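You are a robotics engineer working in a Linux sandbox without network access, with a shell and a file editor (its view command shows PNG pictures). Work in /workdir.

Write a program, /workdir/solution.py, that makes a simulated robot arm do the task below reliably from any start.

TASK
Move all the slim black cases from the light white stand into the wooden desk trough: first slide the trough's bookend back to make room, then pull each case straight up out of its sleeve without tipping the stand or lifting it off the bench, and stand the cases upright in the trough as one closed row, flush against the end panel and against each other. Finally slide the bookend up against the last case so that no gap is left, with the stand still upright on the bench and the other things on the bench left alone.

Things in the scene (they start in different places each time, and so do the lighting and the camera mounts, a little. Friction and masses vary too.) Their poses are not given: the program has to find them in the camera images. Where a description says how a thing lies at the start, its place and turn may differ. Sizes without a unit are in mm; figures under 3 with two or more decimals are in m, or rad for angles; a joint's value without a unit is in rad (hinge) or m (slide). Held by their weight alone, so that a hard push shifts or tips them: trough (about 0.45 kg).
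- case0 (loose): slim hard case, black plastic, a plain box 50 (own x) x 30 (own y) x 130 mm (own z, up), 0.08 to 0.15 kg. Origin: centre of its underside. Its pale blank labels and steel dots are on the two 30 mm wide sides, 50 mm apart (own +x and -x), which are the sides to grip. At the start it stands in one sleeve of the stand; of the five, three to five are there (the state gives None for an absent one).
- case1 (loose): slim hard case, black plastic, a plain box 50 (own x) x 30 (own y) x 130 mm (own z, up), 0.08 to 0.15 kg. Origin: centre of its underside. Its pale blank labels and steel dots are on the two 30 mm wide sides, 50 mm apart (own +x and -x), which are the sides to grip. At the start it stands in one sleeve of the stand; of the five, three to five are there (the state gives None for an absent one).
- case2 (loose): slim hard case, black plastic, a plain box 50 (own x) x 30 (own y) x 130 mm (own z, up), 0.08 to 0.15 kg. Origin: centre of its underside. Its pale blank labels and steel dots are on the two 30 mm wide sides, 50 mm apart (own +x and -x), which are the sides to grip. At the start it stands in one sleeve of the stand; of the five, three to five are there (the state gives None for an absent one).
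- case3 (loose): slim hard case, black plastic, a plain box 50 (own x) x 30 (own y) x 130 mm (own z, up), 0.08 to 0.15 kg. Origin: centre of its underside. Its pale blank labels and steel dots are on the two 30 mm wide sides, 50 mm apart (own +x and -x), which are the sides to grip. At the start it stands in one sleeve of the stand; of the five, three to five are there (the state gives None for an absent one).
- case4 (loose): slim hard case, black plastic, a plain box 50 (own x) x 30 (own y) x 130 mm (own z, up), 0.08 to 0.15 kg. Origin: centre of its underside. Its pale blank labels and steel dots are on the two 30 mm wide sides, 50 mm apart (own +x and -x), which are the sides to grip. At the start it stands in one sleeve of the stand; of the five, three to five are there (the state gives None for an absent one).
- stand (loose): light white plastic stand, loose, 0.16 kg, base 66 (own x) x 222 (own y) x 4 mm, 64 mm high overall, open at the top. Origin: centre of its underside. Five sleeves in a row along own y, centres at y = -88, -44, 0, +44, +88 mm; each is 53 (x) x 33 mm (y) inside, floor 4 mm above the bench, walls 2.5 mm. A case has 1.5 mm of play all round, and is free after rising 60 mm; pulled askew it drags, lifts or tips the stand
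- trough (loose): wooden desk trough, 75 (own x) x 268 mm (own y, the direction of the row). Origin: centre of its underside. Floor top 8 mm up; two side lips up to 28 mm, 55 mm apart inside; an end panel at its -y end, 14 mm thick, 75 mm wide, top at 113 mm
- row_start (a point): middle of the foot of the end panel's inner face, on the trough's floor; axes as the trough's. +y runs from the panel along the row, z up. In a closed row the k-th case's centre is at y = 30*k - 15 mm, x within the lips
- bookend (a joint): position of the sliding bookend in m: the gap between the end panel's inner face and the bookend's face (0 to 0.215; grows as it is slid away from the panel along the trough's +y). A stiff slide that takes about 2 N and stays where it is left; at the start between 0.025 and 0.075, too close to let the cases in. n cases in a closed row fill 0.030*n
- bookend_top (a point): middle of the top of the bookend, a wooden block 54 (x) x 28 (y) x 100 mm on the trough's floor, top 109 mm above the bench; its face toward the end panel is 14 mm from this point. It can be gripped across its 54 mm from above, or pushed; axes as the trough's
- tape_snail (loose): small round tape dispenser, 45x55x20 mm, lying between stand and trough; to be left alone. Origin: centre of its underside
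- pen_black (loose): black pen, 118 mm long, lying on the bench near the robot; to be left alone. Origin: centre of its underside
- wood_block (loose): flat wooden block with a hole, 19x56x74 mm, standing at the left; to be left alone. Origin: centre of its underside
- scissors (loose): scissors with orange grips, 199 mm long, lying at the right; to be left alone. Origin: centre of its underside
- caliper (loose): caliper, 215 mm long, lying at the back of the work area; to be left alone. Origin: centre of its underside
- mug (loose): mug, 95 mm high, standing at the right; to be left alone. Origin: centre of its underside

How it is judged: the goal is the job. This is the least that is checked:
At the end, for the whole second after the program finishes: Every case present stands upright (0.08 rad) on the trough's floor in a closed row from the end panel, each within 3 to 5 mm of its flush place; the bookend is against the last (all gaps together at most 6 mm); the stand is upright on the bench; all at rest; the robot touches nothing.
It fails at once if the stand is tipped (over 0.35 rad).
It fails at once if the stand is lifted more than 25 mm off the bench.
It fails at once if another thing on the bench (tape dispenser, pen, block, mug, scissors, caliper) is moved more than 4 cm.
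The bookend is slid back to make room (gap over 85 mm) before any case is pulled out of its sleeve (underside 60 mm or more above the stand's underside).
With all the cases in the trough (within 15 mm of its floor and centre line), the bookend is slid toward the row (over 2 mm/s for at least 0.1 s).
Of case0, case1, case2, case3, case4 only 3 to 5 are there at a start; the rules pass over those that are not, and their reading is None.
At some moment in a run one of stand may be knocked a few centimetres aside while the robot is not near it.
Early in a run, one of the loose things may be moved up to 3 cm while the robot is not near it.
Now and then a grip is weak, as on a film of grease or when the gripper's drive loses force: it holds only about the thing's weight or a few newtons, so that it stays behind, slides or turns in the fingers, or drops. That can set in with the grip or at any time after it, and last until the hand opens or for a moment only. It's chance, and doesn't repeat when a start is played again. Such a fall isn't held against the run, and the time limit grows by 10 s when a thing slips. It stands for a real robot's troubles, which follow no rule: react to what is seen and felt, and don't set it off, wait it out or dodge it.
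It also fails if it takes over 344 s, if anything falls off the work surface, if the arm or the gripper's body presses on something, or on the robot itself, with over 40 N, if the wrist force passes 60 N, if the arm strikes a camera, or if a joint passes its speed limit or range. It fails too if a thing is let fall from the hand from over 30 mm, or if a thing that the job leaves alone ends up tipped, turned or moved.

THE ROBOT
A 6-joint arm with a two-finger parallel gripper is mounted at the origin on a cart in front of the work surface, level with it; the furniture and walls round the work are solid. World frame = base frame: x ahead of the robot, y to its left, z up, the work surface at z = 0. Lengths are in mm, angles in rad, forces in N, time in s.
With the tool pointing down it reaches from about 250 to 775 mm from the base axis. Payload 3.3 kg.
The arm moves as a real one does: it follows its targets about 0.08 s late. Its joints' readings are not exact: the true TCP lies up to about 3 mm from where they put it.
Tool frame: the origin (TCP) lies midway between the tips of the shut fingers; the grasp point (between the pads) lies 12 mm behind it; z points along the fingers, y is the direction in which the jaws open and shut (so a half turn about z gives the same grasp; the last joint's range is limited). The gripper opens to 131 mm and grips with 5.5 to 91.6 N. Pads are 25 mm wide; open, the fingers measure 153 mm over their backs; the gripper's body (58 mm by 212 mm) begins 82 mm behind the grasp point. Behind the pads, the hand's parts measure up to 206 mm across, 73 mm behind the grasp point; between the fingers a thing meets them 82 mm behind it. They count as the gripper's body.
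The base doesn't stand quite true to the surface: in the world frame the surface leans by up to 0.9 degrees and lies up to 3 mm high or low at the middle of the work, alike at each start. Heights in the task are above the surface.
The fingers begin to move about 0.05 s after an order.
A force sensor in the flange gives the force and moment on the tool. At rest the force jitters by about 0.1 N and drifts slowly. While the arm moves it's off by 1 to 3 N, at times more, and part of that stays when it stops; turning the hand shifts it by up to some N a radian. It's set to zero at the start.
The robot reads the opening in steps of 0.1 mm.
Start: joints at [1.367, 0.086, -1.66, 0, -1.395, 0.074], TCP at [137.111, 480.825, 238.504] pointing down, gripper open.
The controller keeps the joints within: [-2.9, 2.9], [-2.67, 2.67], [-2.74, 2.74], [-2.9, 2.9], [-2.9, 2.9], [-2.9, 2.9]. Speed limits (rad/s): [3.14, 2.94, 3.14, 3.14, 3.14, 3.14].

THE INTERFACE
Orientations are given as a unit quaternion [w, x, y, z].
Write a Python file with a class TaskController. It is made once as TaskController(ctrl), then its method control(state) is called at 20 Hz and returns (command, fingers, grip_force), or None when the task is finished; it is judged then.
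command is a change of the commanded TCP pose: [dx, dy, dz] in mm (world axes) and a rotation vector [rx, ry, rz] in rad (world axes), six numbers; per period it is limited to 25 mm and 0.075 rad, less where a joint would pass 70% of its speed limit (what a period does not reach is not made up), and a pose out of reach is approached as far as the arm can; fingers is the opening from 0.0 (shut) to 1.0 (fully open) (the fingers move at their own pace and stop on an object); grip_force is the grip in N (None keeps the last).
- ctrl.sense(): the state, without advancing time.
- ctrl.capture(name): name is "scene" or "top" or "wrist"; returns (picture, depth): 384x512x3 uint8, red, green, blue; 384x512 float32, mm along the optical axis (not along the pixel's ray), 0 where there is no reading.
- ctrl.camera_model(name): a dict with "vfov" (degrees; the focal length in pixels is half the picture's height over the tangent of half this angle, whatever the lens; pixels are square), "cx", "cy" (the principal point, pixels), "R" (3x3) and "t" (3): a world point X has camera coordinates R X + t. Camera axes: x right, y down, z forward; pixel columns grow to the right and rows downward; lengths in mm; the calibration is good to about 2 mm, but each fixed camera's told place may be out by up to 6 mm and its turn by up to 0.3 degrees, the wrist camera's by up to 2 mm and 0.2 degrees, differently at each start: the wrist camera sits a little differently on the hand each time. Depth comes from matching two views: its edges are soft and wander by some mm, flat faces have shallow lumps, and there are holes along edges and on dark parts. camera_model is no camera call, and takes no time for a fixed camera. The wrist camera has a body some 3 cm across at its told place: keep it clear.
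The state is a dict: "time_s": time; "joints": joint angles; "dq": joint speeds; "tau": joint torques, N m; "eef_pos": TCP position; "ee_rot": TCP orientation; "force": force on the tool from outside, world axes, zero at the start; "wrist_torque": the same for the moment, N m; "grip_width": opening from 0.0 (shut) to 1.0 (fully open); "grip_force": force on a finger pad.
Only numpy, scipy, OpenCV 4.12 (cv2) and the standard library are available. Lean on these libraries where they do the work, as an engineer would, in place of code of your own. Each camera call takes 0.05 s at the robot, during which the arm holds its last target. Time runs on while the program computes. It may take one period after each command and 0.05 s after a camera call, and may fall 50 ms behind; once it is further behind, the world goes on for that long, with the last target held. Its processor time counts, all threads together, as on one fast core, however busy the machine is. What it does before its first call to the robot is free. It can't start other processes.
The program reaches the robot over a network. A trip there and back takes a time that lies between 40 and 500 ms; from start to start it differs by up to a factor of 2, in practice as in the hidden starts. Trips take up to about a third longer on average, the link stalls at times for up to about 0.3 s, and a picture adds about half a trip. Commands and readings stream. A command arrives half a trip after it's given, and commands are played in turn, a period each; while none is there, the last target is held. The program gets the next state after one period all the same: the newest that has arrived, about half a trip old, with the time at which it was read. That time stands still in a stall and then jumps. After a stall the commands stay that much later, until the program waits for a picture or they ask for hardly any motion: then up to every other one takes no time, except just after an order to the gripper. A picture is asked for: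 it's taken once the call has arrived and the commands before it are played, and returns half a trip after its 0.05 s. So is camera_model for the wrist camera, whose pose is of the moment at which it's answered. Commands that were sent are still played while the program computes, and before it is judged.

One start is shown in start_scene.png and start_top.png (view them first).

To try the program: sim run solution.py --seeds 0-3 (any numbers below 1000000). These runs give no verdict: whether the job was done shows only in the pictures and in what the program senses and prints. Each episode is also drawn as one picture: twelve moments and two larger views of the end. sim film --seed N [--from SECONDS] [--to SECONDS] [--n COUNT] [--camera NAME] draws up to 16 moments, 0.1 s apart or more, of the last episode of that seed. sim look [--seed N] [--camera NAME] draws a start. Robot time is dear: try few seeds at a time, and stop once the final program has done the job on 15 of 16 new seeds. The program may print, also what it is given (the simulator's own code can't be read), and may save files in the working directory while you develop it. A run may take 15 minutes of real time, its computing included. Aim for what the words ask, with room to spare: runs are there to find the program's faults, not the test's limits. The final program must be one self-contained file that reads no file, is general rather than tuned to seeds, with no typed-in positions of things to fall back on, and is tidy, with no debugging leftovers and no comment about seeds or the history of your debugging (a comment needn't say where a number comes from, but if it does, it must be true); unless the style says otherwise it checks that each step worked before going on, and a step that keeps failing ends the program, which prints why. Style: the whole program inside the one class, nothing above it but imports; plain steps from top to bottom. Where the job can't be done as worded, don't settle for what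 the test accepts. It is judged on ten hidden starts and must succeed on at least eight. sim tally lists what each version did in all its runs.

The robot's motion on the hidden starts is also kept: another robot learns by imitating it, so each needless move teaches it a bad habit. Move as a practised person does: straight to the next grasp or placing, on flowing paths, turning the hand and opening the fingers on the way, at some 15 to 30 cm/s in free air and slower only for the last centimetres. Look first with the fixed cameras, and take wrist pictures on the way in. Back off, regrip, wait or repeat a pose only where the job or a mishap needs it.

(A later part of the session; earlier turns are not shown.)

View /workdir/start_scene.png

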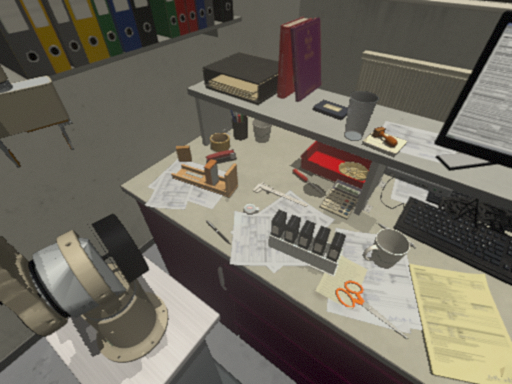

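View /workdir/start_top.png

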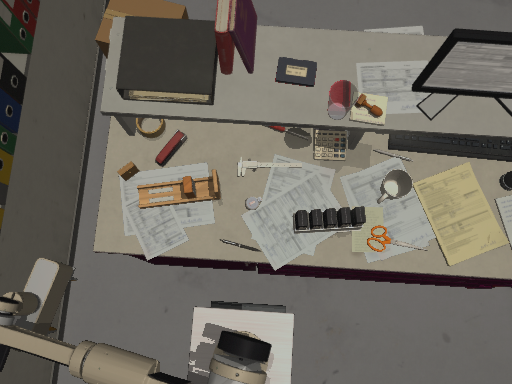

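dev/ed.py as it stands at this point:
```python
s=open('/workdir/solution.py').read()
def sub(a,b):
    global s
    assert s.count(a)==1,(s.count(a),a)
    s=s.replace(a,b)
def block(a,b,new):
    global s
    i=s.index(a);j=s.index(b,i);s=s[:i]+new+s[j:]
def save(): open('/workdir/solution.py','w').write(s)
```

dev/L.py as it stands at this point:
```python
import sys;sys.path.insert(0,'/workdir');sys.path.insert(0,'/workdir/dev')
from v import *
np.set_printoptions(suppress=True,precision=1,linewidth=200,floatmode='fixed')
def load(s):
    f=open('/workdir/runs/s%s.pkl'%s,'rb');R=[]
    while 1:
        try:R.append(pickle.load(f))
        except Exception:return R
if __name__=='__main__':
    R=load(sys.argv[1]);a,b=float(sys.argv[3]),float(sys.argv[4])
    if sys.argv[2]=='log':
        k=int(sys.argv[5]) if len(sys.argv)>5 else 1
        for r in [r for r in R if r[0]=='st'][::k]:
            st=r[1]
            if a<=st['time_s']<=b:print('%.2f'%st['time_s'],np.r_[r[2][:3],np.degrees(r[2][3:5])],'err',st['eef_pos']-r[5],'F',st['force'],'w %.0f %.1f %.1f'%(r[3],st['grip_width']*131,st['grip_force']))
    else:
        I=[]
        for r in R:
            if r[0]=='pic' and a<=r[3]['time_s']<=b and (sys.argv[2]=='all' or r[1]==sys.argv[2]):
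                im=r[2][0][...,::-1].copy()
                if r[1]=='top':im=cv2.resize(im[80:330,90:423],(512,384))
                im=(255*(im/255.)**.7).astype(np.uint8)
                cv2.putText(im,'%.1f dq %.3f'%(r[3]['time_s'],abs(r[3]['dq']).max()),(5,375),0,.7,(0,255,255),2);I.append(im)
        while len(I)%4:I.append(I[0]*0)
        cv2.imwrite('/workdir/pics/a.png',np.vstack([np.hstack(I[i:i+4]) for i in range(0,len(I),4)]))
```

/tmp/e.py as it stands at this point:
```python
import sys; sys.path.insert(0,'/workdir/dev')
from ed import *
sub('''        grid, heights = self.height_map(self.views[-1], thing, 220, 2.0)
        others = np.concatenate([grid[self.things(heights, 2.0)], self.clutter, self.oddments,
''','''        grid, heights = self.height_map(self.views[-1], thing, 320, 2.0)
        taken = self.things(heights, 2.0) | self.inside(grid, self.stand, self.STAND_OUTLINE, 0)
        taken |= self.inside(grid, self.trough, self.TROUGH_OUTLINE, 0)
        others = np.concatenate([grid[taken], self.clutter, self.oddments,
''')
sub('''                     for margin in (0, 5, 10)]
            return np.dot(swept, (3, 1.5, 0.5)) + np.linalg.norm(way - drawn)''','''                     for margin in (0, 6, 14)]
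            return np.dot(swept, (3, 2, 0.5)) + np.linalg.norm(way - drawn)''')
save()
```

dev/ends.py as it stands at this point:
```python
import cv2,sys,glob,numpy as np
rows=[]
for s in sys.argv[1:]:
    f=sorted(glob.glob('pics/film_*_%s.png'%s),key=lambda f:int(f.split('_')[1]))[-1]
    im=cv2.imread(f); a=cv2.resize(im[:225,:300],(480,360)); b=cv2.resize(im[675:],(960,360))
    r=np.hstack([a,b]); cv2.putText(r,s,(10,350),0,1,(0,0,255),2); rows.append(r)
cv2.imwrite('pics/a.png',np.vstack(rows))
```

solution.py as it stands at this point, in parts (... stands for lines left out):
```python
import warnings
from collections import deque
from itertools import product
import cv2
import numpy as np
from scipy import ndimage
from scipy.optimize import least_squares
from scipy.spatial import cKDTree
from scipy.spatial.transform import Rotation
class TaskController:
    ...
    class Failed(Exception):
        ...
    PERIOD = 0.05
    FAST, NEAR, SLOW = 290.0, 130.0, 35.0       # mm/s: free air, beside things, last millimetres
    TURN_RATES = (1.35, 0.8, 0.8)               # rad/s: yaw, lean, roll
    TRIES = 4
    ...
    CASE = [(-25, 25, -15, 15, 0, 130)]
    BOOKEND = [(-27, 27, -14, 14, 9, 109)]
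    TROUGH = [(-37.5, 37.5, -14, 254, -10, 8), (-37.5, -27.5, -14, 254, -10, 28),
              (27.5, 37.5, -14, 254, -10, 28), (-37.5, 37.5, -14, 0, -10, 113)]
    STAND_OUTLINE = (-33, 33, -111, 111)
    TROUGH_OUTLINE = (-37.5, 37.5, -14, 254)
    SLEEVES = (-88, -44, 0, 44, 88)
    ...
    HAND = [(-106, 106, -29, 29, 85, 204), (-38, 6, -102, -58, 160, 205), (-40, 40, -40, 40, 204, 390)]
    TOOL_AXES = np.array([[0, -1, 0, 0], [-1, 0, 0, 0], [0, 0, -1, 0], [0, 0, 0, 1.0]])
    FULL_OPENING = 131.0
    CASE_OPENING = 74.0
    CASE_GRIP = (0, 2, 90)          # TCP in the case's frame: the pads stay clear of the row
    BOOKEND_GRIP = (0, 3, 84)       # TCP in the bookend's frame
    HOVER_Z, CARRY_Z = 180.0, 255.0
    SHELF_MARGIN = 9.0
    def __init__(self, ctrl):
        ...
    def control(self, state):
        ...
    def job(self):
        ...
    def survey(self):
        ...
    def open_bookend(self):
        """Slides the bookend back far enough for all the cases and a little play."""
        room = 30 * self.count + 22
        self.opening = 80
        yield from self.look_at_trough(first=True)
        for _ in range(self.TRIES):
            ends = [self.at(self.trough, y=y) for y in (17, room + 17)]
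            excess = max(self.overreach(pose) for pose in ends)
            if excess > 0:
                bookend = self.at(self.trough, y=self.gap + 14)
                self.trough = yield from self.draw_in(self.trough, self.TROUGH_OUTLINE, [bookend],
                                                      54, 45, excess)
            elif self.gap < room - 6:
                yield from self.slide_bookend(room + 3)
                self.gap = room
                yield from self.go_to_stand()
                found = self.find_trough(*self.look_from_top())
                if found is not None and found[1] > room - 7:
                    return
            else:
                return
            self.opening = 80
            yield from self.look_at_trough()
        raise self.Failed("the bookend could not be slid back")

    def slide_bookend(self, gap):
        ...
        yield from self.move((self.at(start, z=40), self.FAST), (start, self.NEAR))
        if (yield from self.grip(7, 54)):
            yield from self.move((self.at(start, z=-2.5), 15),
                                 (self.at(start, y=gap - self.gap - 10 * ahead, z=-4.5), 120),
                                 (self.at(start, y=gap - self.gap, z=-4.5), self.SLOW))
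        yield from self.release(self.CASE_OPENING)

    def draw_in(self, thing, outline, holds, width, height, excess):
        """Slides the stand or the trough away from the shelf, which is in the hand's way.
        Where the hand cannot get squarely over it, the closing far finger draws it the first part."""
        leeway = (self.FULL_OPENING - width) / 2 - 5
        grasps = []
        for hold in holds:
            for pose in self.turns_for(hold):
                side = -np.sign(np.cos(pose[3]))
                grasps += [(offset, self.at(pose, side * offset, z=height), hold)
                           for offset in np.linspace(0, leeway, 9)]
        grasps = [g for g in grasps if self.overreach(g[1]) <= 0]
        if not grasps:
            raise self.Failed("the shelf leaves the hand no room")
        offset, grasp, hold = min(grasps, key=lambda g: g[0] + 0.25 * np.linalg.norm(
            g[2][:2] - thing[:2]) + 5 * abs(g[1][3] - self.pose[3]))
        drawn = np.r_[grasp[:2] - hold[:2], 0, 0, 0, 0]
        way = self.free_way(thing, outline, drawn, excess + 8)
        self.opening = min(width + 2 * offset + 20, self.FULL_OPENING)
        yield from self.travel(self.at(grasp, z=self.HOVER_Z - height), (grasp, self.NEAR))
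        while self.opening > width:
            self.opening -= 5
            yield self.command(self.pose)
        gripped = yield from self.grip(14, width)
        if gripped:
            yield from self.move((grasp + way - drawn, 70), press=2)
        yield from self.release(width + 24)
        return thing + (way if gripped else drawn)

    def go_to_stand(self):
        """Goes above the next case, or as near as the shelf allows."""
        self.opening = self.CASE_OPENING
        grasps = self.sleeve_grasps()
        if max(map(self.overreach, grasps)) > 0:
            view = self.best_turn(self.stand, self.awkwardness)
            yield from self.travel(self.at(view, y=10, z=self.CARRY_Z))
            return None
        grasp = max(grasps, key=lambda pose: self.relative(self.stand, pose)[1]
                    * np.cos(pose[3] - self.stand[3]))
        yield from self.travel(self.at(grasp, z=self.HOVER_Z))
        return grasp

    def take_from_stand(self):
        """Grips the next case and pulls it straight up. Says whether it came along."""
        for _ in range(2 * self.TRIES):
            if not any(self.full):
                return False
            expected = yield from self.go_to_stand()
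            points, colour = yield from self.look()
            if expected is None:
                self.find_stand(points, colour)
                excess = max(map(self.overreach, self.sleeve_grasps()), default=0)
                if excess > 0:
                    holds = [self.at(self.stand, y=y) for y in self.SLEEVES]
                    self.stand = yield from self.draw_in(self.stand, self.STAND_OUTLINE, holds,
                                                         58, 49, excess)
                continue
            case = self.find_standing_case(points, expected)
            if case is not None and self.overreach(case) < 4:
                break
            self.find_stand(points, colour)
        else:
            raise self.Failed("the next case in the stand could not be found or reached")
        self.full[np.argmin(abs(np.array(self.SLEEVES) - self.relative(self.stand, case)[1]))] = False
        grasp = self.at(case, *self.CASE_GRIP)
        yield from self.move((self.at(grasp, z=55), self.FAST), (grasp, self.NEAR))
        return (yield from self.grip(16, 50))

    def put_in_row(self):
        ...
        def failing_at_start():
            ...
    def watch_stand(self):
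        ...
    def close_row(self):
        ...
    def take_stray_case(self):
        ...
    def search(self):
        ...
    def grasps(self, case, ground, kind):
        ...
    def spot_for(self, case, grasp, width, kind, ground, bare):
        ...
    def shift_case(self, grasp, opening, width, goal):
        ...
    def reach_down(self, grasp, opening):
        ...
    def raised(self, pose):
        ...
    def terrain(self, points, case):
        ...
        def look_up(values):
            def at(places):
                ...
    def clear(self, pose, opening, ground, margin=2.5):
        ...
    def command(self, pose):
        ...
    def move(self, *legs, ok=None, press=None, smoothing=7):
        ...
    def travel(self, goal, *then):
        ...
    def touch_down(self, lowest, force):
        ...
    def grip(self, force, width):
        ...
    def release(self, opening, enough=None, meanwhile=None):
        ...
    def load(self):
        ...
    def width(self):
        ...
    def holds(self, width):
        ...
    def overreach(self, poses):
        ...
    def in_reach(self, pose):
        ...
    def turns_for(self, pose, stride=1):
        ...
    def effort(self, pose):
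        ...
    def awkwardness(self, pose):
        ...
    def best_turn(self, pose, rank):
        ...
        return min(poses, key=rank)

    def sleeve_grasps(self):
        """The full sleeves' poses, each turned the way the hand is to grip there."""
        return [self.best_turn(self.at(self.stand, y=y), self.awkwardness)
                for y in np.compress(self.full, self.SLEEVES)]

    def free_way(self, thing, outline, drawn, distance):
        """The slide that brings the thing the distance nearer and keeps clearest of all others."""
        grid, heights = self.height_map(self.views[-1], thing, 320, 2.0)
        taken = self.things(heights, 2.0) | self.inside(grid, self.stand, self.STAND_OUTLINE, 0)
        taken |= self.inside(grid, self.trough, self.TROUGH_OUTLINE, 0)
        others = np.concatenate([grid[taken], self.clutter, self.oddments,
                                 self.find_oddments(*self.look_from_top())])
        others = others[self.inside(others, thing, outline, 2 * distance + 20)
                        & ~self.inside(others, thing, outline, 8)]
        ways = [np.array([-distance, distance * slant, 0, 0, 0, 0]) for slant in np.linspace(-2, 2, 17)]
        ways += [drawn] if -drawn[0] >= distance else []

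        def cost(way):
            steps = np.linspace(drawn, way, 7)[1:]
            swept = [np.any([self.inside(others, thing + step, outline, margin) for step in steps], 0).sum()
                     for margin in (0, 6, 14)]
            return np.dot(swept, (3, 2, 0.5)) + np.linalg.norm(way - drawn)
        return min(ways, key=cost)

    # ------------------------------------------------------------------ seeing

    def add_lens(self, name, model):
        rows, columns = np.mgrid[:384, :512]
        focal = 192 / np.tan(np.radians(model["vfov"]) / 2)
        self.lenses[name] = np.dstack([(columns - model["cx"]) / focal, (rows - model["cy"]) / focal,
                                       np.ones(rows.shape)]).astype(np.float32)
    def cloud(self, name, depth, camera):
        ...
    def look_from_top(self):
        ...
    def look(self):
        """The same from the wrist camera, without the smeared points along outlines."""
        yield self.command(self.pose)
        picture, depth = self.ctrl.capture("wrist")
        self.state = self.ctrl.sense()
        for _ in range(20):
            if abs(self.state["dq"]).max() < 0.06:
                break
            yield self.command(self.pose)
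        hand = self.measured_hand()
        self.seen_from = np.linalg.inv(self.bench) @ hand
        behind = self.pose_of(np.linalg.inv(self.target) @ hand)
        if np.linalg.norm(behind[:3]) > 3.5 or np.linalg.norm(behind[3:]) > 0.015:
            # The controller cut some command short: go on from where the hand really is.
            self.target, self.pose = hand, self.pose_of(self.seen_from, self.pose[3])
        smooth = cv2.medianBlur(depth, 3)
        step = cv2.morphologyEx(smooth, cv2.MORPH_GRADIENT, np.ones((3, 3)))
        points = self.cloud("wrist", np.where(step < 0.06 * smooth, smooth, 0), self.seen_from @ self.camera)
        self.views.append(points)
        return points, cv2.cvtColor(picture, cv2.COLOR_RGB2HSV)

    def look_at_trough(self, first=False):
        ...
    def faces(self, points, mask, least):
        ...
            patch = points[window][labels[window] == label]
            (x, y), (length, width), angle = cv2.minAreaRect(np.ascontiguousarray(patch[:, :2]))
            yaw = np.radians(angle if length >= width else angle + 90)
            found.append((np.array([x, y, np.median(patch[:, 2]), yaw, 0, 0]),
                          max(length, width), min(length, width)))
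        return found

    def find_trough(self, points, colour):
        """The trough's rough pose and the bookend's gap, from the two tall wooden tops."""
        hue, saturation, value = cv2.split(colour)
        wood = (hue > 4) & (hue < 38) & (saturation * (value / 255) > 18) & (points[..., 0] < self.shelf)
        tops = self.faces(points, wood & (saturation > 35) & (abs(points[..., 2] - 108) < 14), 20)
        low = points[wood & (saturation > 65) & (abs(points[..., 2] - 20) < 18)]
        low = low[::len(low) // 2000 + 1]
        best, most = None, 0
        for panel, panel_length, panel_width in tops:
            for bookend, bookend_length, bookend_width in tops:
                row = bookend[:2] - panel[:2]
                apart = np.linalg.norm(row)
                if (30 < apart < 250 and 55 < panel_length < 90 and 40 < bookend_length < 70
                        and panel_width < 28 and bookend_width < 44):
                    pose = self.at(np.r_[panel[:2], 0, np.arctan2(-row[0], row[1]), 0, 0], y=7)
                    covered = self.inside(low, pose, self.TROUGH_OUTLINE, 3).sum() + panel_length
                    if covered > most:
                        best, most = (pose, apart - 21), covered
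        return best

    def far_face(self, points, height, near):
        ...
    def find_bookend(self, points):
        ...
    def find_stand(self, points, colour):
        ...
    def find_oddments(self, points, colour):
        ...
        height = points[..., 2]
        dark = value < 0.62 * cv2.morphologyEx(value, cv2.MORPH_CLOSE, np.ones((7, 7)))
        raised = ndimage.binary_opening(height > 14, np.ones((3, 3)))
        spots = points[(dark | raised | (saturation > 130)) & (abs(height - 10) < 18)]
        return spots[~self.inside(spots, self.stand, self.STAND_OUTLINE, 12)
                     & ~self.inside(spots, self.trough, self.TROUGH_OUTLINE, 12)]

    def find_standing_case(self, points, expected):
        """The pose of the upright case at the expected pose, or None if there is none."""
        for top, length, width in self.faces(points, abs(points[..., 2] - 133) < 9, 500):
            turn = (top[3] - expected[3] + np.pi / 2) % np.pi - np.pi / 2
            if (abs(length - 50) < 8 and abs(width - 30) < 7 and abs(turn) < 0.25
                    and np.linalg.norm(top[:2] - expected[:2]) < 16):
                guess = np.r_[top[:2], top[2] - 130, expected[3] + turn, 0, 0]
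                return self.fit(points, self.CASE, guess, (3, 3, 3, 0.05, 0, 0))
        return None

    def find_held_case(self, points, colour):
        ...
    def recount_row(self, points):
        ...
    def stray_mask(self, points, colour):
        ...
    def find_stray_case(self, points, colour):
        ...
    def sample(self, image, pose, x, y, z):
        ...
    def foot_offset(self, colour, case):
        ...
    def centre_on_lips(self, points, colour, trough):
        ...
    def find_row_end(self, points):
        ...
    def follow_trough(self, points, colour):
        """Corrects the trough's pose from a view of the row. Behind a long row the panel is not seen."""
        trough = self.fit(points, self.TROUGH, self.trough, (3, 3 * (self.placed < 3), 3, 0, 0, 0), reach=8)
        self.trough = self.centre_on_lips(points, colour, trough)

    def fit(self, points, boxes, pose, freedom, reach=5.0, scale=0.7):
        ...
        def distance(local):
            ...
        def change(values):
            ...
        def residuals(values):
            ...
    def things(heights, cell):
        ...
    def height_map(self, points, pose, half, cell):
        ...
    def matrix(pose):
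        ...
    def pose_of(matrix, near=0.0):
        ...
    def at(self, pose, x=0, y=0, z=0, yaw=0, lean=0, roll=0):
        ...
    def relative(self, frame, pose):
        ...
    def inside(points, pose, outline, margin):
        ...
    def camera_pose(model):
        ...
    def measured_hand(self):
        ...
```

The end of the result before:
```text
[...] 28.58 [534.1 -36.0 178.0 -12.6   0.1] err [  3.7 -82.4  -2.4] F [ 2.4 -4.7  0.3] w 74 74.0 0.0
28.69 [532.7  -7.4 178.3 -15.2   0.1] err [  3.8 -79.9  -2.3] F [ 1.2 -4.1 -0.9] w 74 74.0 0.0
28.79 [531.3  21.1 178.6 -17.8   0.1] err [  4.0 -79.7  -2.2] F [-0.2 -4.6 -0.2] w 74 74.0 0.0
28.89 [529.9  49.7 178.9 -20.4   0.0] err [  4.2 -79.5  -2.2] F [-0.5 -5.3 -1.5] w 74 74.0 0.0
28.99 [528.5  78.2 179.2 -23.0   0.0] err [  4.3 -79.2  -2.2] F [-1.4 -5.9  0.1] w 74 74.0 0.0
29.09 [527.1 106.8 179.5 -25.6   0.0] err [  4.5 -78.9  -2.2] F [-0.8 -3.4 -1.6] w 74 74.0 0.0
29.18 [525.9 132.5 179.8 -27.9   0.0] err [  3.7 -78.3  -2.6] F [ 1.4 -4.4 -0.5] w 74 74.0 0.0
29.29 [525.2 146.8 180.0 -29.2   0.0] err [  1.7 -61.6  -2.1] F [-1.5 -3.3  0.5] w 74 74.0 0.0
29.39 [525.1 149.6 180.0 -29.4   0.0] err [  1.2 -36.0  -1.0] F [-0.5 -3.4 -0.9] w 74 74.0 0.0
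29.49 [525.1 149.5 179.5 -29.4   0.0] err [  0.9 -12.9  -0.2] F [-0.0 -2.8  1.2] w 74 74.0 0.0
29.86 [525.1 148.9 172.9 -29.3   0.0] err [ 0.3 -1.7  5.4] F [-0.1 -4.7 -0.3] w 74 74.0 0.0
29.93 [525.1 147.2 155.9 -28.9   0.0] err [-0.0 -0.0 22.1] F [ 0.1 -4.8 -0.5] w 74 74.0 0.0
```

```bash
cd /workdir/dev && cp ../solution.py v18.py && cat > /tmp/e.py <<'P'
import sys; sys.path.insert(0,'/workdir/dev')
from ed import *
sub("np.linalg.norm(behind[:3]) > 3.5 or np.linalg.norm(behind[3:]) > 0.015","np.linalg.norm(behind[:3]) > 8 or np.linalg.norm(behind[3:]) > 0.03")
sub('''                bookend = self.at(self.trough, y=self.gap + 14)
                self.trough = yield from self.draw_in(self.trough, self.TROUGH_OUTLINE, [bookend],
                                                      54, 45, excess)
''','''                holds = [(self.at(self.trough, y=self.gap + 14, z=45), 54, 0.5)]
                holds += [(self.at(self.trough, y=y, z=15), 75, 1) for y in np.arange(self.gap + 72, 238, 24)]
                self.trough = yield from self.draw_in(self.trough, self.TROUGH_OUTLINE, holds, excess)
''')
sub('''                    holds = [self.at(self.stand, y=y) for y in self.SLEEVES]
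                    self.stand = yield from self.draw_in(self.stand, self.STAND_OUTLINE, holds,
                                                         58, 49, excess)
''','''                    holds = [(self.at(self.stand, y=y, z=49), 58, 1) for y in self.SLEEVES]
                    self.stand = yield from self.draw_in(self.stand, self.STAND_OUTLINE, holds, excess)
''')
block('    def draw_in(','    def go_to_stand(','''    def draw_in(self, thing, outline, holds, excess):
        """Slides the stand or the trough away from the shelf, which is in the hand's way.
        Where the hand cannot get squarely over it, the closing far finger draws it the first part."""
        grasp, self.opening, width, drawn, way = self.plan_draw(thing, outline, holds, excess + 8)
        yield from self.travel(np.r_[grasp[:2], self.HOVER_Z, grasp[3:]], (self.at(grasp, z=50), 190),
                               (grasp, self.NEAR))
        while self.opening > width:
            self.opening -= 5
            yield self.command(self.pose)
        gripped = yield from self.grip(20, width)
        if gripped:
            yield from self.move((grasp + way - drawn, 70), press=2)
        yield from self.release(width + 24)
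        return thing + (way if gripped else drawn)

''')
block('    def free_way(','    # ------------------------------------------------------------------ seeing','''    def plan_draw(self, thing, outline, holds, distance):
        """The grasp, opening, width, first draw and whole way that bring the thing the distance
        nearer and keep clearest of all others. A hold is a pose, the width there, and the share
        of the way that may run lengthwise, which is small at the bookend since that would slide."""
        others = self.find_others(thing, outline, 2 * distance + 100)
        plans = []
        for hold, width, lengthwise in holds:
            for pose in self.turns_for(hold):
                offsets = np.linspace(0, (self.FULL_OPENING - width) / 2 - 5, 9)
                offset = next((o for o in offsets if o * abs(np.cos(pose[3])) >= self.overreach(pose)), None)
                if offset is None:
                    continue
                grasp = self.at(pose, -np.sign(np.cos(pose[3])) * offset)
                opening = min(width + 2 * offset + 20, self.FULL_OPENING)
                crowding = self.crowding(grasp, opening, others)
                if crowding > 25:
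                    continue
                bother = 3 * crowding + offset + 0.25 * np.linalg.norm(hold[:2] - thing[:2])
                bother += 5 * abs(grasp[3] - self.pose[3])
                drawn = np.r_[grasp[:2] - hold[:2], 0, 0, 0, 0]
                ways = [np.array([-distance, side, 0, 0, 0, 0]) for side in distance * np.linspace(-2.5, 2.5, 21)]
                for way in ways + [drawn] * bool(-drawn[0] >= distance):
                    rest = way - drawn
                    if abs(rest[:2] @ self.matrix(thing)[:2, 1]) <= lengthwise * np.linalg.norm(rest):
                        plans.append((bother + np.linalg.norm(rest), grasp, opening, width, drawn, way))
        best, least = None, np.inf
        for cost, grasp, opening, width, drawn, way in sorted(plans, key=lambda plan: plan[0]):
            if cost >= least:
                break
            steps = thing + np.linspace(drawn, way, 7)
            near = others[self.inside(others, steps[3], outline, np.linalg.norm(way - drawn) / 2 + 14)]
            for margin, weight in ((0, 3), (6, 2), (14, 0.5)):
                cost += weight * np.any([self.inside(near, step, outline, margin) for step in steps], 0).sum()
            cost += 3 * self.crowding(grasp + way - drawn, width + 24, others)
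            if cost < least:
                best, least = (grasp, opening, width, drawn, way), cost
        if best is None:
            raise self.Failed("the shelf leaves the hand no room")
        return best

    def crowding(self, pose, opening, others):
        """How many of the points are in the way of the open hand as it comes down to the pose."""
        above = others[:, 2] - pose[2]
        fingers = self.inside(others, pose, (-opening / 2 - 11, opening / 2 + 11, -13, 13), 7) & (above > -6)
        return (fingers | self.inside(others, pose, self.HAND[0], 7) & (above > 77)).sum()

''')
sub('''    def find_standing_case(''','''    def find_others(self, thing, outline, reach):
        """The points of all that stands or lies within reach of the thing, from both cameras."""
        grid, heights = self.height_map(self.views[-1], thing, 320, 2.0)
        grid[..., 2] = np.where(self.things(heights, 2.0), heights, 0)
        grid[self.inside(grid, self.stand, self.STAND_OUTLINE, 0), 2] = 134
        grid[self.inside(grid, self.trough, self.TROUGH_OUTLINE, 0), 2] = 113
        others = np.concatenate([grid[grid[..., 2] > 0], self.clutter, self.oddments,
                                 self.find_oddments(*self.look_from_top())])
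        return others[self.inside(others, thing, outline, reach) & ~self.inside(others, thing, outline, 8)]

    def find_standing_case(''')
sub('''        hue, saturation, value = cv2.split(colour)
        wood = (hue > 4) & (hue < 38) & (saturation * (value / 255) > 18) & (points[..., 0] < self.shelf)
        tops = self.faces(points, wood & (saturation > 35) & (abs(points[..., 2] - 108) < 14), 20)
        low = points[wood & (saturation > 65) & (abs(points[..., 2] - 20) < 18)]
''','''        tops, low = self.find_wood(points, colour)
''')
sub('''    def find_trough(self''','''    def find_wood(self, points, colour):
        """The wooden faces as high as the panel and the bookend, and the low wooden points."""
        hue, saturation, value = cv2.split(colour)
        wood = (hue > 4) & (hue < 38) & (saturation * (value / 255) > 18) & (points[..., 0] < self.shelf)
        return (self.faces(points, wood & (saturation > 35) & (abs(points[..., 2] - 108) < 14), 20),
                points[wood & (saturation > 65) & (abs(points[..., 2] - 20) < 18)])

    def find_trough(self''')
sub('''        """Corrects the trough's pose from a view of the row. Behind a long row the panel is not seen."""
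''','''        """Corrects the trough's pose from a view of the row, by the panel's top first in case it has
        been moved. Behind a long row the panel is not seen."""
        for top, length, width in self.find_wood(points, colour)[0]:
            seen = self.at(np.r_[top[:2], self.trough[2:]], y=7)
            if abs(length - 73) < 6 and 7 < width < 20 and 5 < np.linalg.norm(seen - self.trough) < 50:
                self.trough = seen
''')
save()
P
python3 /tmp/e.py; cd ..; cat > dev/rp.py <<'P'
import sys,time;sys.path.insert(0,'/workdir');sys.path.insert(0,'/workdir/dev')
from L import *
from solution import TaskController as T
class Stop(Exception):pass
class C:
    def __init__(s,R): s.R=R; s.i=0; s.used=set(); s.st=None
    def capture(s,n):
        c=[j for j,r in enumerate(s.R) if r[0]=='pic' and r[1]==n]
        new=[j for j in c if j not in s.used and j<s.i+12]
        j=new[0] if new else max(j for j in c if j in s.used)
        s.used.add(j); s.st=s.R[j][3]; s.last=s.R[j]; setattr(s,n,s.R[j][2][0]); return s.R[j][2]
    def camera_model(s,n): return next(r[2] for r in s.R if r[0]=='model' and r[1]==n)
    def sense(s): return s.st
def replay(seed,cls):
    R=load(seed);c=C(R);t=cls(c)
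    try:
        for i,r in enumerate(R):
            if r[0]=='st':
                c.i=i;c.st=r[1]
                if t.control(r[1]) is None: break
    except Stop: pass
    return t
if __name__=='__main__':
    ims=[]
    class D(T):
        def plan_draw(t,thing,o,holds,dist):
            t0=time.process_time(); r=T.plan_draw(t,thing,o,holds,dist); grasp,opening,width,drawn,way=r
            dt=time.process_time()-t0; others=t.find_others(thing,o,300)
            print(seed,'%.2fs'%dt,'dist %.0f'%dist,t.relative(thing,grasp)[:3],opening,width,drawn[:2],way[:2],'crowd',t.crowding(grasp,opening,others),t.crowding(grasp+way-drawn,width+24,others))
            im=np.full((500,600,3),255,np.uint8); pr=lambda X:np.c_[300-(X[:,1]-thing[1]-(o[2]+o[3])/2),250-(X[:,0]-thing[0]+40)].round().astype(np.int32)
            for (u,v),z in zip(pr(others),others[:,2]): cv2.circle(im,(int(u),int(v)),0,(0,0,255) if z>9 else (160,160,160))
            def rect(p,o,col): cv2.polylines(im,[pr(np.array([t.at(p,x,y)[:3] for x,y in((o[0],o[2]),(o[1],o[2]),(o[1],o[3]),(o[0],o[3]))]))],True,col)
            rect(thing,o,(255,0,0));rect(thing+way,o,(0,160,0));rect(grasp,(-opening/2-11,opening/2+11,-13,13),(0,0,0))
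            cv2.putText(im,str(seed),(3,20),0,.7,(0,0,0),2);ims.append(im); raise Stop
    for seed in sys.argv[1:]: replay(seed,D)
    while len(ims)%3: ims.append(ims[0]*0)
    cv2.imwrite('pics/a.png',np.vstack([np.hstack(ims[i:i+3]) for i in range(0,len(ims),3)]))
P
python3 dev/rp.py 214 215 200 12 23 100 104
```

View /workdir/pics/a.png

```text
214 0.14s dist 51 [ -8.6 135.4  15.0] 112.25 75 [-8.2 -2.6] [-50.8  63.5] crowd 0 0
215 0.20s dist 50 [-11.5 135.3  15.0] 118.0 75 [-11.1  -3.1] [-50.4  37.8] crowd 0 0
200 0.04s dist 53 [ 0.0  0.0 49.0] 78.0 58 [0.0 0.0] [-53.1  26.6] crowd 0 0
12 0.03s dist 68 [15.8 -0.0 49.0] 109.5 58 [-13.2   8.6] [-68.3  17.1] crowd 0 0
23 0.07s dist 26 [ 0.0 86.6 45.0] 74.0 54 [0.0 0.0] [-25.7  19.3] crowd 0 0
100 0.04s dist 22 [ 0.0  0.0 49.0] 78.0 58 [0.0 0.0] [-21.9   0.0] crowd 0 0
104 0.07s dist 24 [-0.0 79.6 45.0] 74.0 54 [0.0 0.0] [-24.0   6.0] crowd 0 0
```

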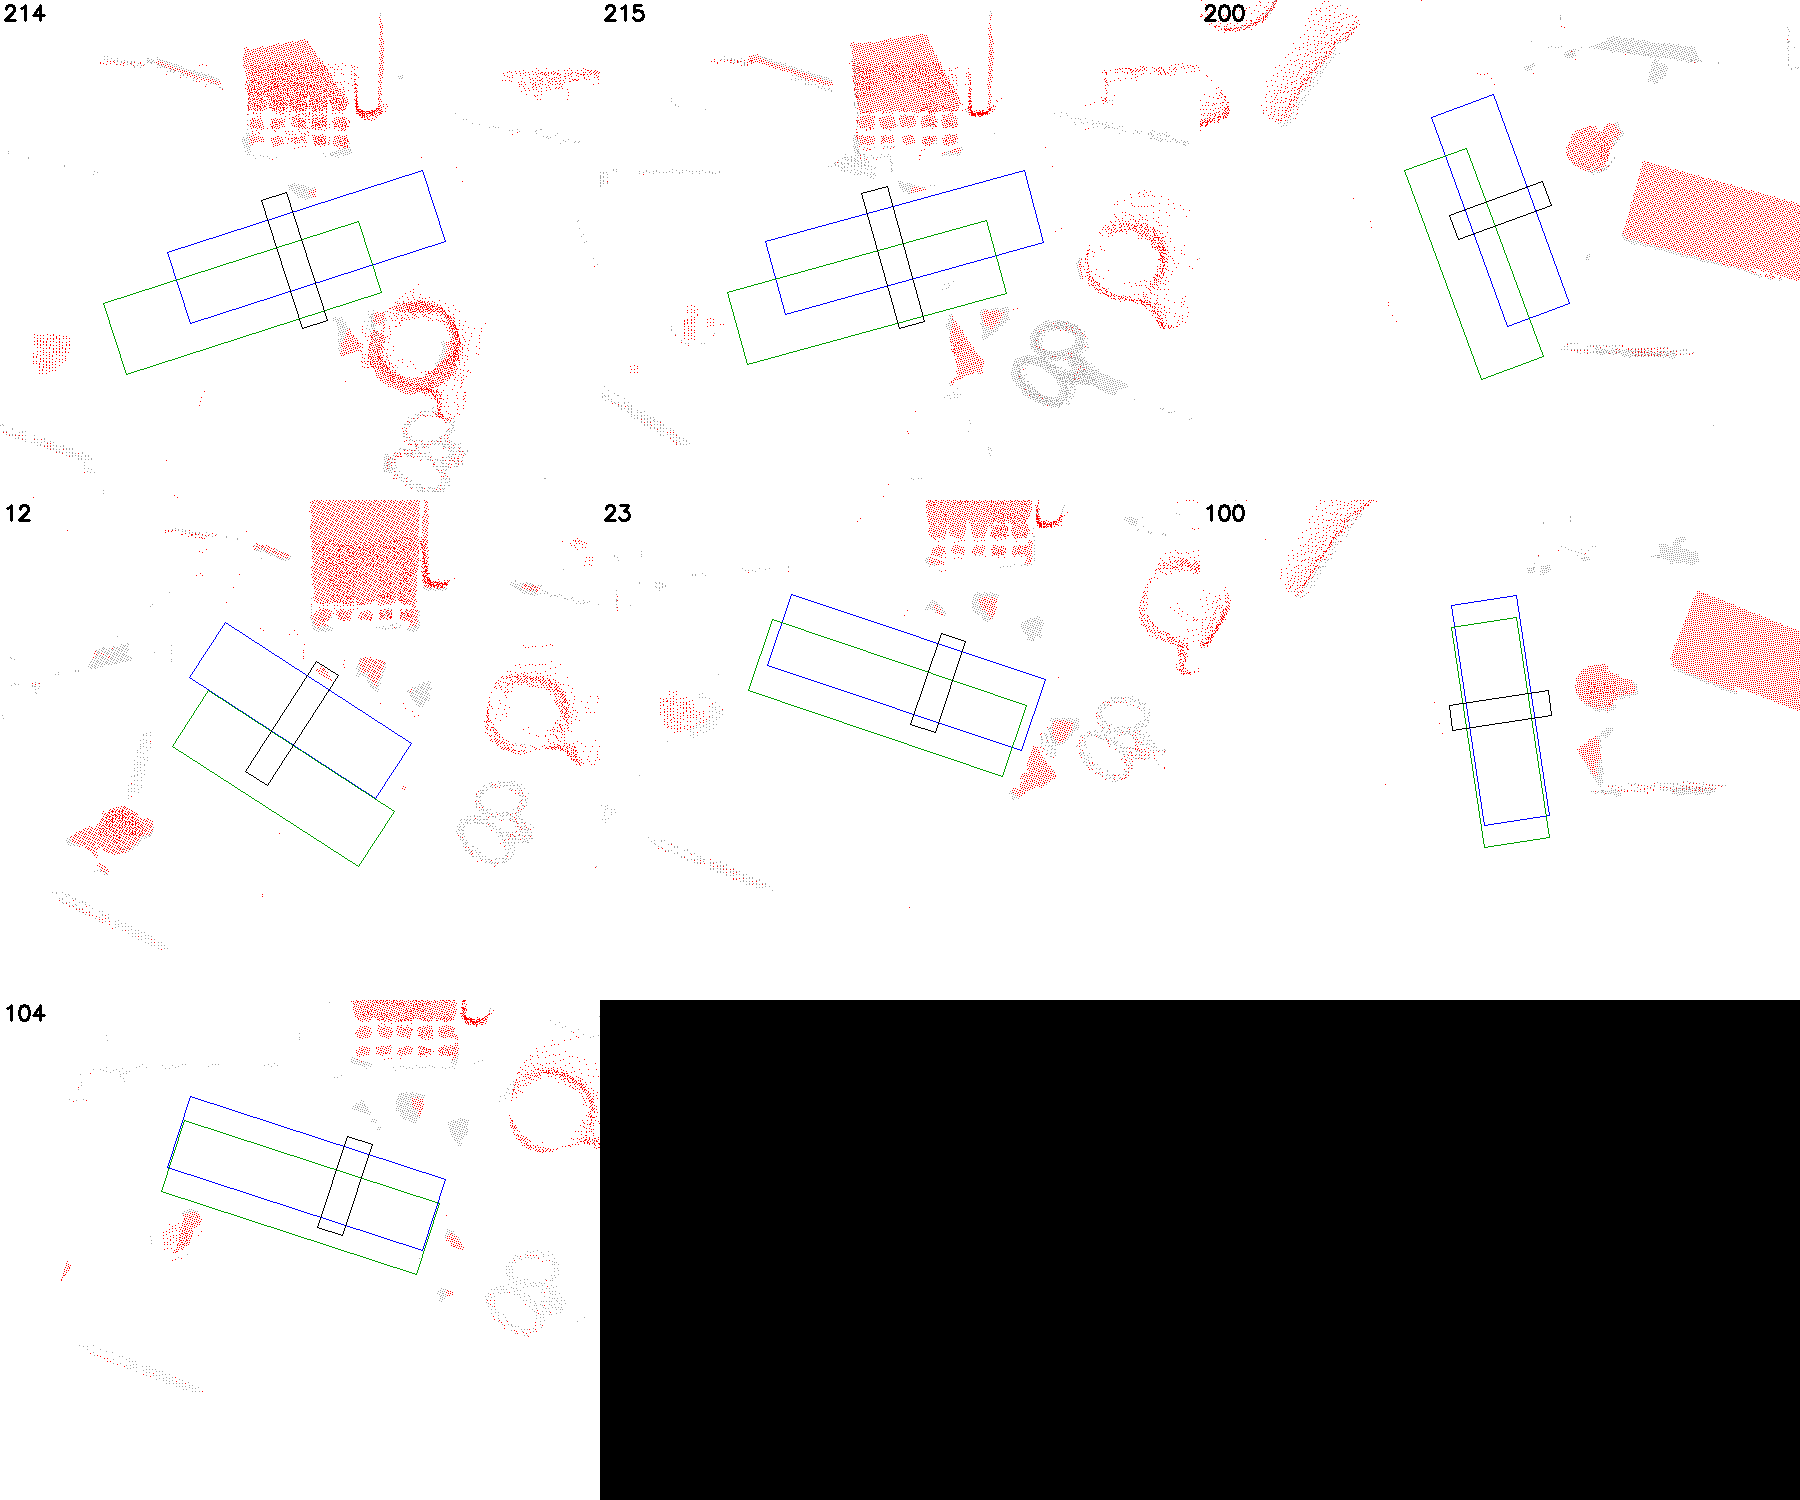

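```bash
cd /workdir; cat > dev/t8.py <<'P'
from rp import *
rng=np.random.default_rng(0)
class D(T):
    def follow_trough(t,P,c):
        old=t.trough.copy(); tops=[(round(l),round(w),round(np.linalg.norm(t.at(np.r_[p[:2],old[2:]],y=7)-old),1)) for p,l,w in t.find_wood(P,c)[0]]
        t0=time.process_time();T.follow_trough(t,P,c);dt=time.process_time()-t0; new=t.trough.copy(); errs=[]
        for k in range(6):
            a=rng.uniform(0,6.3); r=(4,8,12,20,30,30)[k]; t.trough=new+(r*np.cos(a),r*np.sin(a),0,0,0,0); T.follow_trough(t,P,c); errs.append(np.linalg.norm(t.trough[:2]-new[:2]))
        t.trough=new; print(seed,t.placed,tops,(new-old)[:2],np.array(errs),'%.0fms'%(dt*1e3))
for seed in (212,101,102,105,106,107,103): 
    try: replay(seed,D)
    except Exception as e: print(seed,repr(e))
P
python3 dev/t8.py
```

```text
212 0 [(72, 14, np.float64(21.9))] [19.5  9.9] [0.0 0.0 0.0 0.0 0.0 0.0] 17ms
212 0 [(72, 15, np.float64(2.9))] [-2.1  0.2] [0.1 0.1 0.1 0.1 0.1 0.1] 19ms
Case 1 has slid in the fingers, which is allowed for.
212 1 [(73, 14, np.float64(1.3)), (51, 12, np.float64(200.8))] [1.2 0.4] [0.1 0.1 0.1 0.1 0.1 0.1] 20ms
212 2 [(72, 13, np.float64(0.3))] [-0.5  0.7] [0.0 0.0 0.0 0.0 0.0 0.0] 15ms
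101 0 [(72, 13, np.float64(1.7))] [ 0.5 -0.9] [0.0 0.1 0.1 0.1 0.1 0.1] 18ms
101 1 [(73, 14, np.float64(1.1))] [0.6 0.5] [0.0 0.0 0.0 0.0 0.0 0.0] 19ms
101 2 [(73, 14, np.float64(1.1))] [ 0.1 -0.0] [0.0 0.0 0.0 0.0 0.0 0.0] 18ms
101 3 [(52, 27, np.float64(131.2))] [-0.6 -0.0] [ 2.0  7.1  8.1 15.5 29.4 30.2] 16ms
Done: 3 cases stand in a closed row.
102 0 [(73, 14, np.float64(2.4))] [2.3 2.0] [0.3 0.3 0.3 0.3 0.3 0.3] 20ms
102 1 [(72, 14, np.float64(0.8))] [0.3 0.4] [0.1 0.2 0.2 0.2 0.2 0.2] 21ms
102 2 [(71, 13, np.float64(1.8))] [-0.2 -0.3] [0.0 0.0 0.0 0.0 0.0 0.0] 19ms
102 3 [(73, 9, np.float64(1.2))] [-0.4  0.1] [4.0 1.2 1.2 1.2 1.2 1.2] 14ms
102 4 [(52, 27, np.float64(159.6))] [-1.2  0.2] [ 0.8  0.8  2.2 20.9 30.0 28.2] 17ms
Done: 4 cases stand in a closed row.
105 0 [(73, 14, np.float64(2.5))] [-0.5 -1.6] [0.0 0.0 0.0 0.0 0.0 0.0] 43ms
105 1 [(73, 14, np.float64(0.8))] [ 1.3 -0.3] [0.0 0.1 0.1 0.1 0.1 0.1] 19ms
105 2 [(73, 13, np.float64(0.4))] [-0.0  1.0] [0.1 0.0 0.0 0.0 0.0 0.0] 21ms
105 3 [(72, 9, np.float64(1.0))] [-0.1  0.0] [3.2 1.0 1.0 1.0 1.0 1.0] 17ms
105 4 [(51, 27, np.float64(158.8))] [-0.2  0.0] [ 3.8  3.6 11.9 22.8 31.9 30.8] 15ms
Done: 4 cases stand in a closed row.
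106 0 [(73, 14, np.float64(1.0))] [ 1.5 -0.1] [0.1 0.1 0.1 0.1 0.1 0.1] 34ms
106 1 [(73, 14, np.float64(0.9))] [ 0.3 -0.1] [0.0 0.0 0.0 0.0 0.0 0.0] 18ms
106 2 [(73, 13, np.float64(1.1))] [-0.0  0.1] [0.0 0.0 0.0 0.0 0.0 0.0] 15ms
106 3 [(73, 10, np.float64(1.4))] [-0.5  0.0] [2.4 0.6 0.6 0.6 0.6 0.6] 14ms
106 4 [(53, 30, np.float64(164.6))] [-0.4  0.0] [ 3.6  3.3 11.5 14.2 27.7 25.4] 13ms
Done: 4 cases stand in a closed row.
107 0 [(72, 14, np.float64(1.9))] [2.0 1.3] [0.1 0.1 0.1 0.1 0.1 0.1] 42ms
107 1 [(71, 14, np.float64(1.1))] [ 1.4 -2.2] [0.3 0.4 0.4 0.4 0.4 0.4] 21ms
107 2 [(72, 13, np.float64(1.7))] [-0.1  2.5] [0.1 0.1 0.1 0.1 0.1 0.1] 22ms
107 3 [(73, 8, np.float64(1.0))] [0.0 0.0] [2.0 0.9 0.9 0.9 0.9 0.9] 18ms
107 4 [(52, 28, np.float64(160.6))] [-1.1 -0.2] [ 1.0  2.5 12.0 19.7 29.9 27.4] 17ms
Done: 4 cases stand in a closed row.
103 0 [(72, 14, np.float64(1.5)), (41, 2, np.float64(168.1))] [-0.3 -0.5] [0.1 0.1 0.1 0.1 0.1 0.1] 18ms
103 1 [(72, 14, np.float64(1.2))] [0.4 0.0] [0.0 0.0 0.0 0.0 0.0 0.0] 17ms
103 2 [(74, 13, np.float64(1.0))] [-0.3  0.1] [0.0 0.0 0.0 0.0 0.0 0.0] 17ms
103 3 [(72, 9, np.float64(2.0))] [-0.3 -0.1] [3.2 1.7 1.7 1.7 1.7 1.7] 16ms
103 4 [(52, 30, np.float64(160.9))] [-0.3 -0.1] [ 0.5  2.3  4.3 13.5 22.3 29.8] 16ms
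Done: 4 cases stand in a closed row.
```

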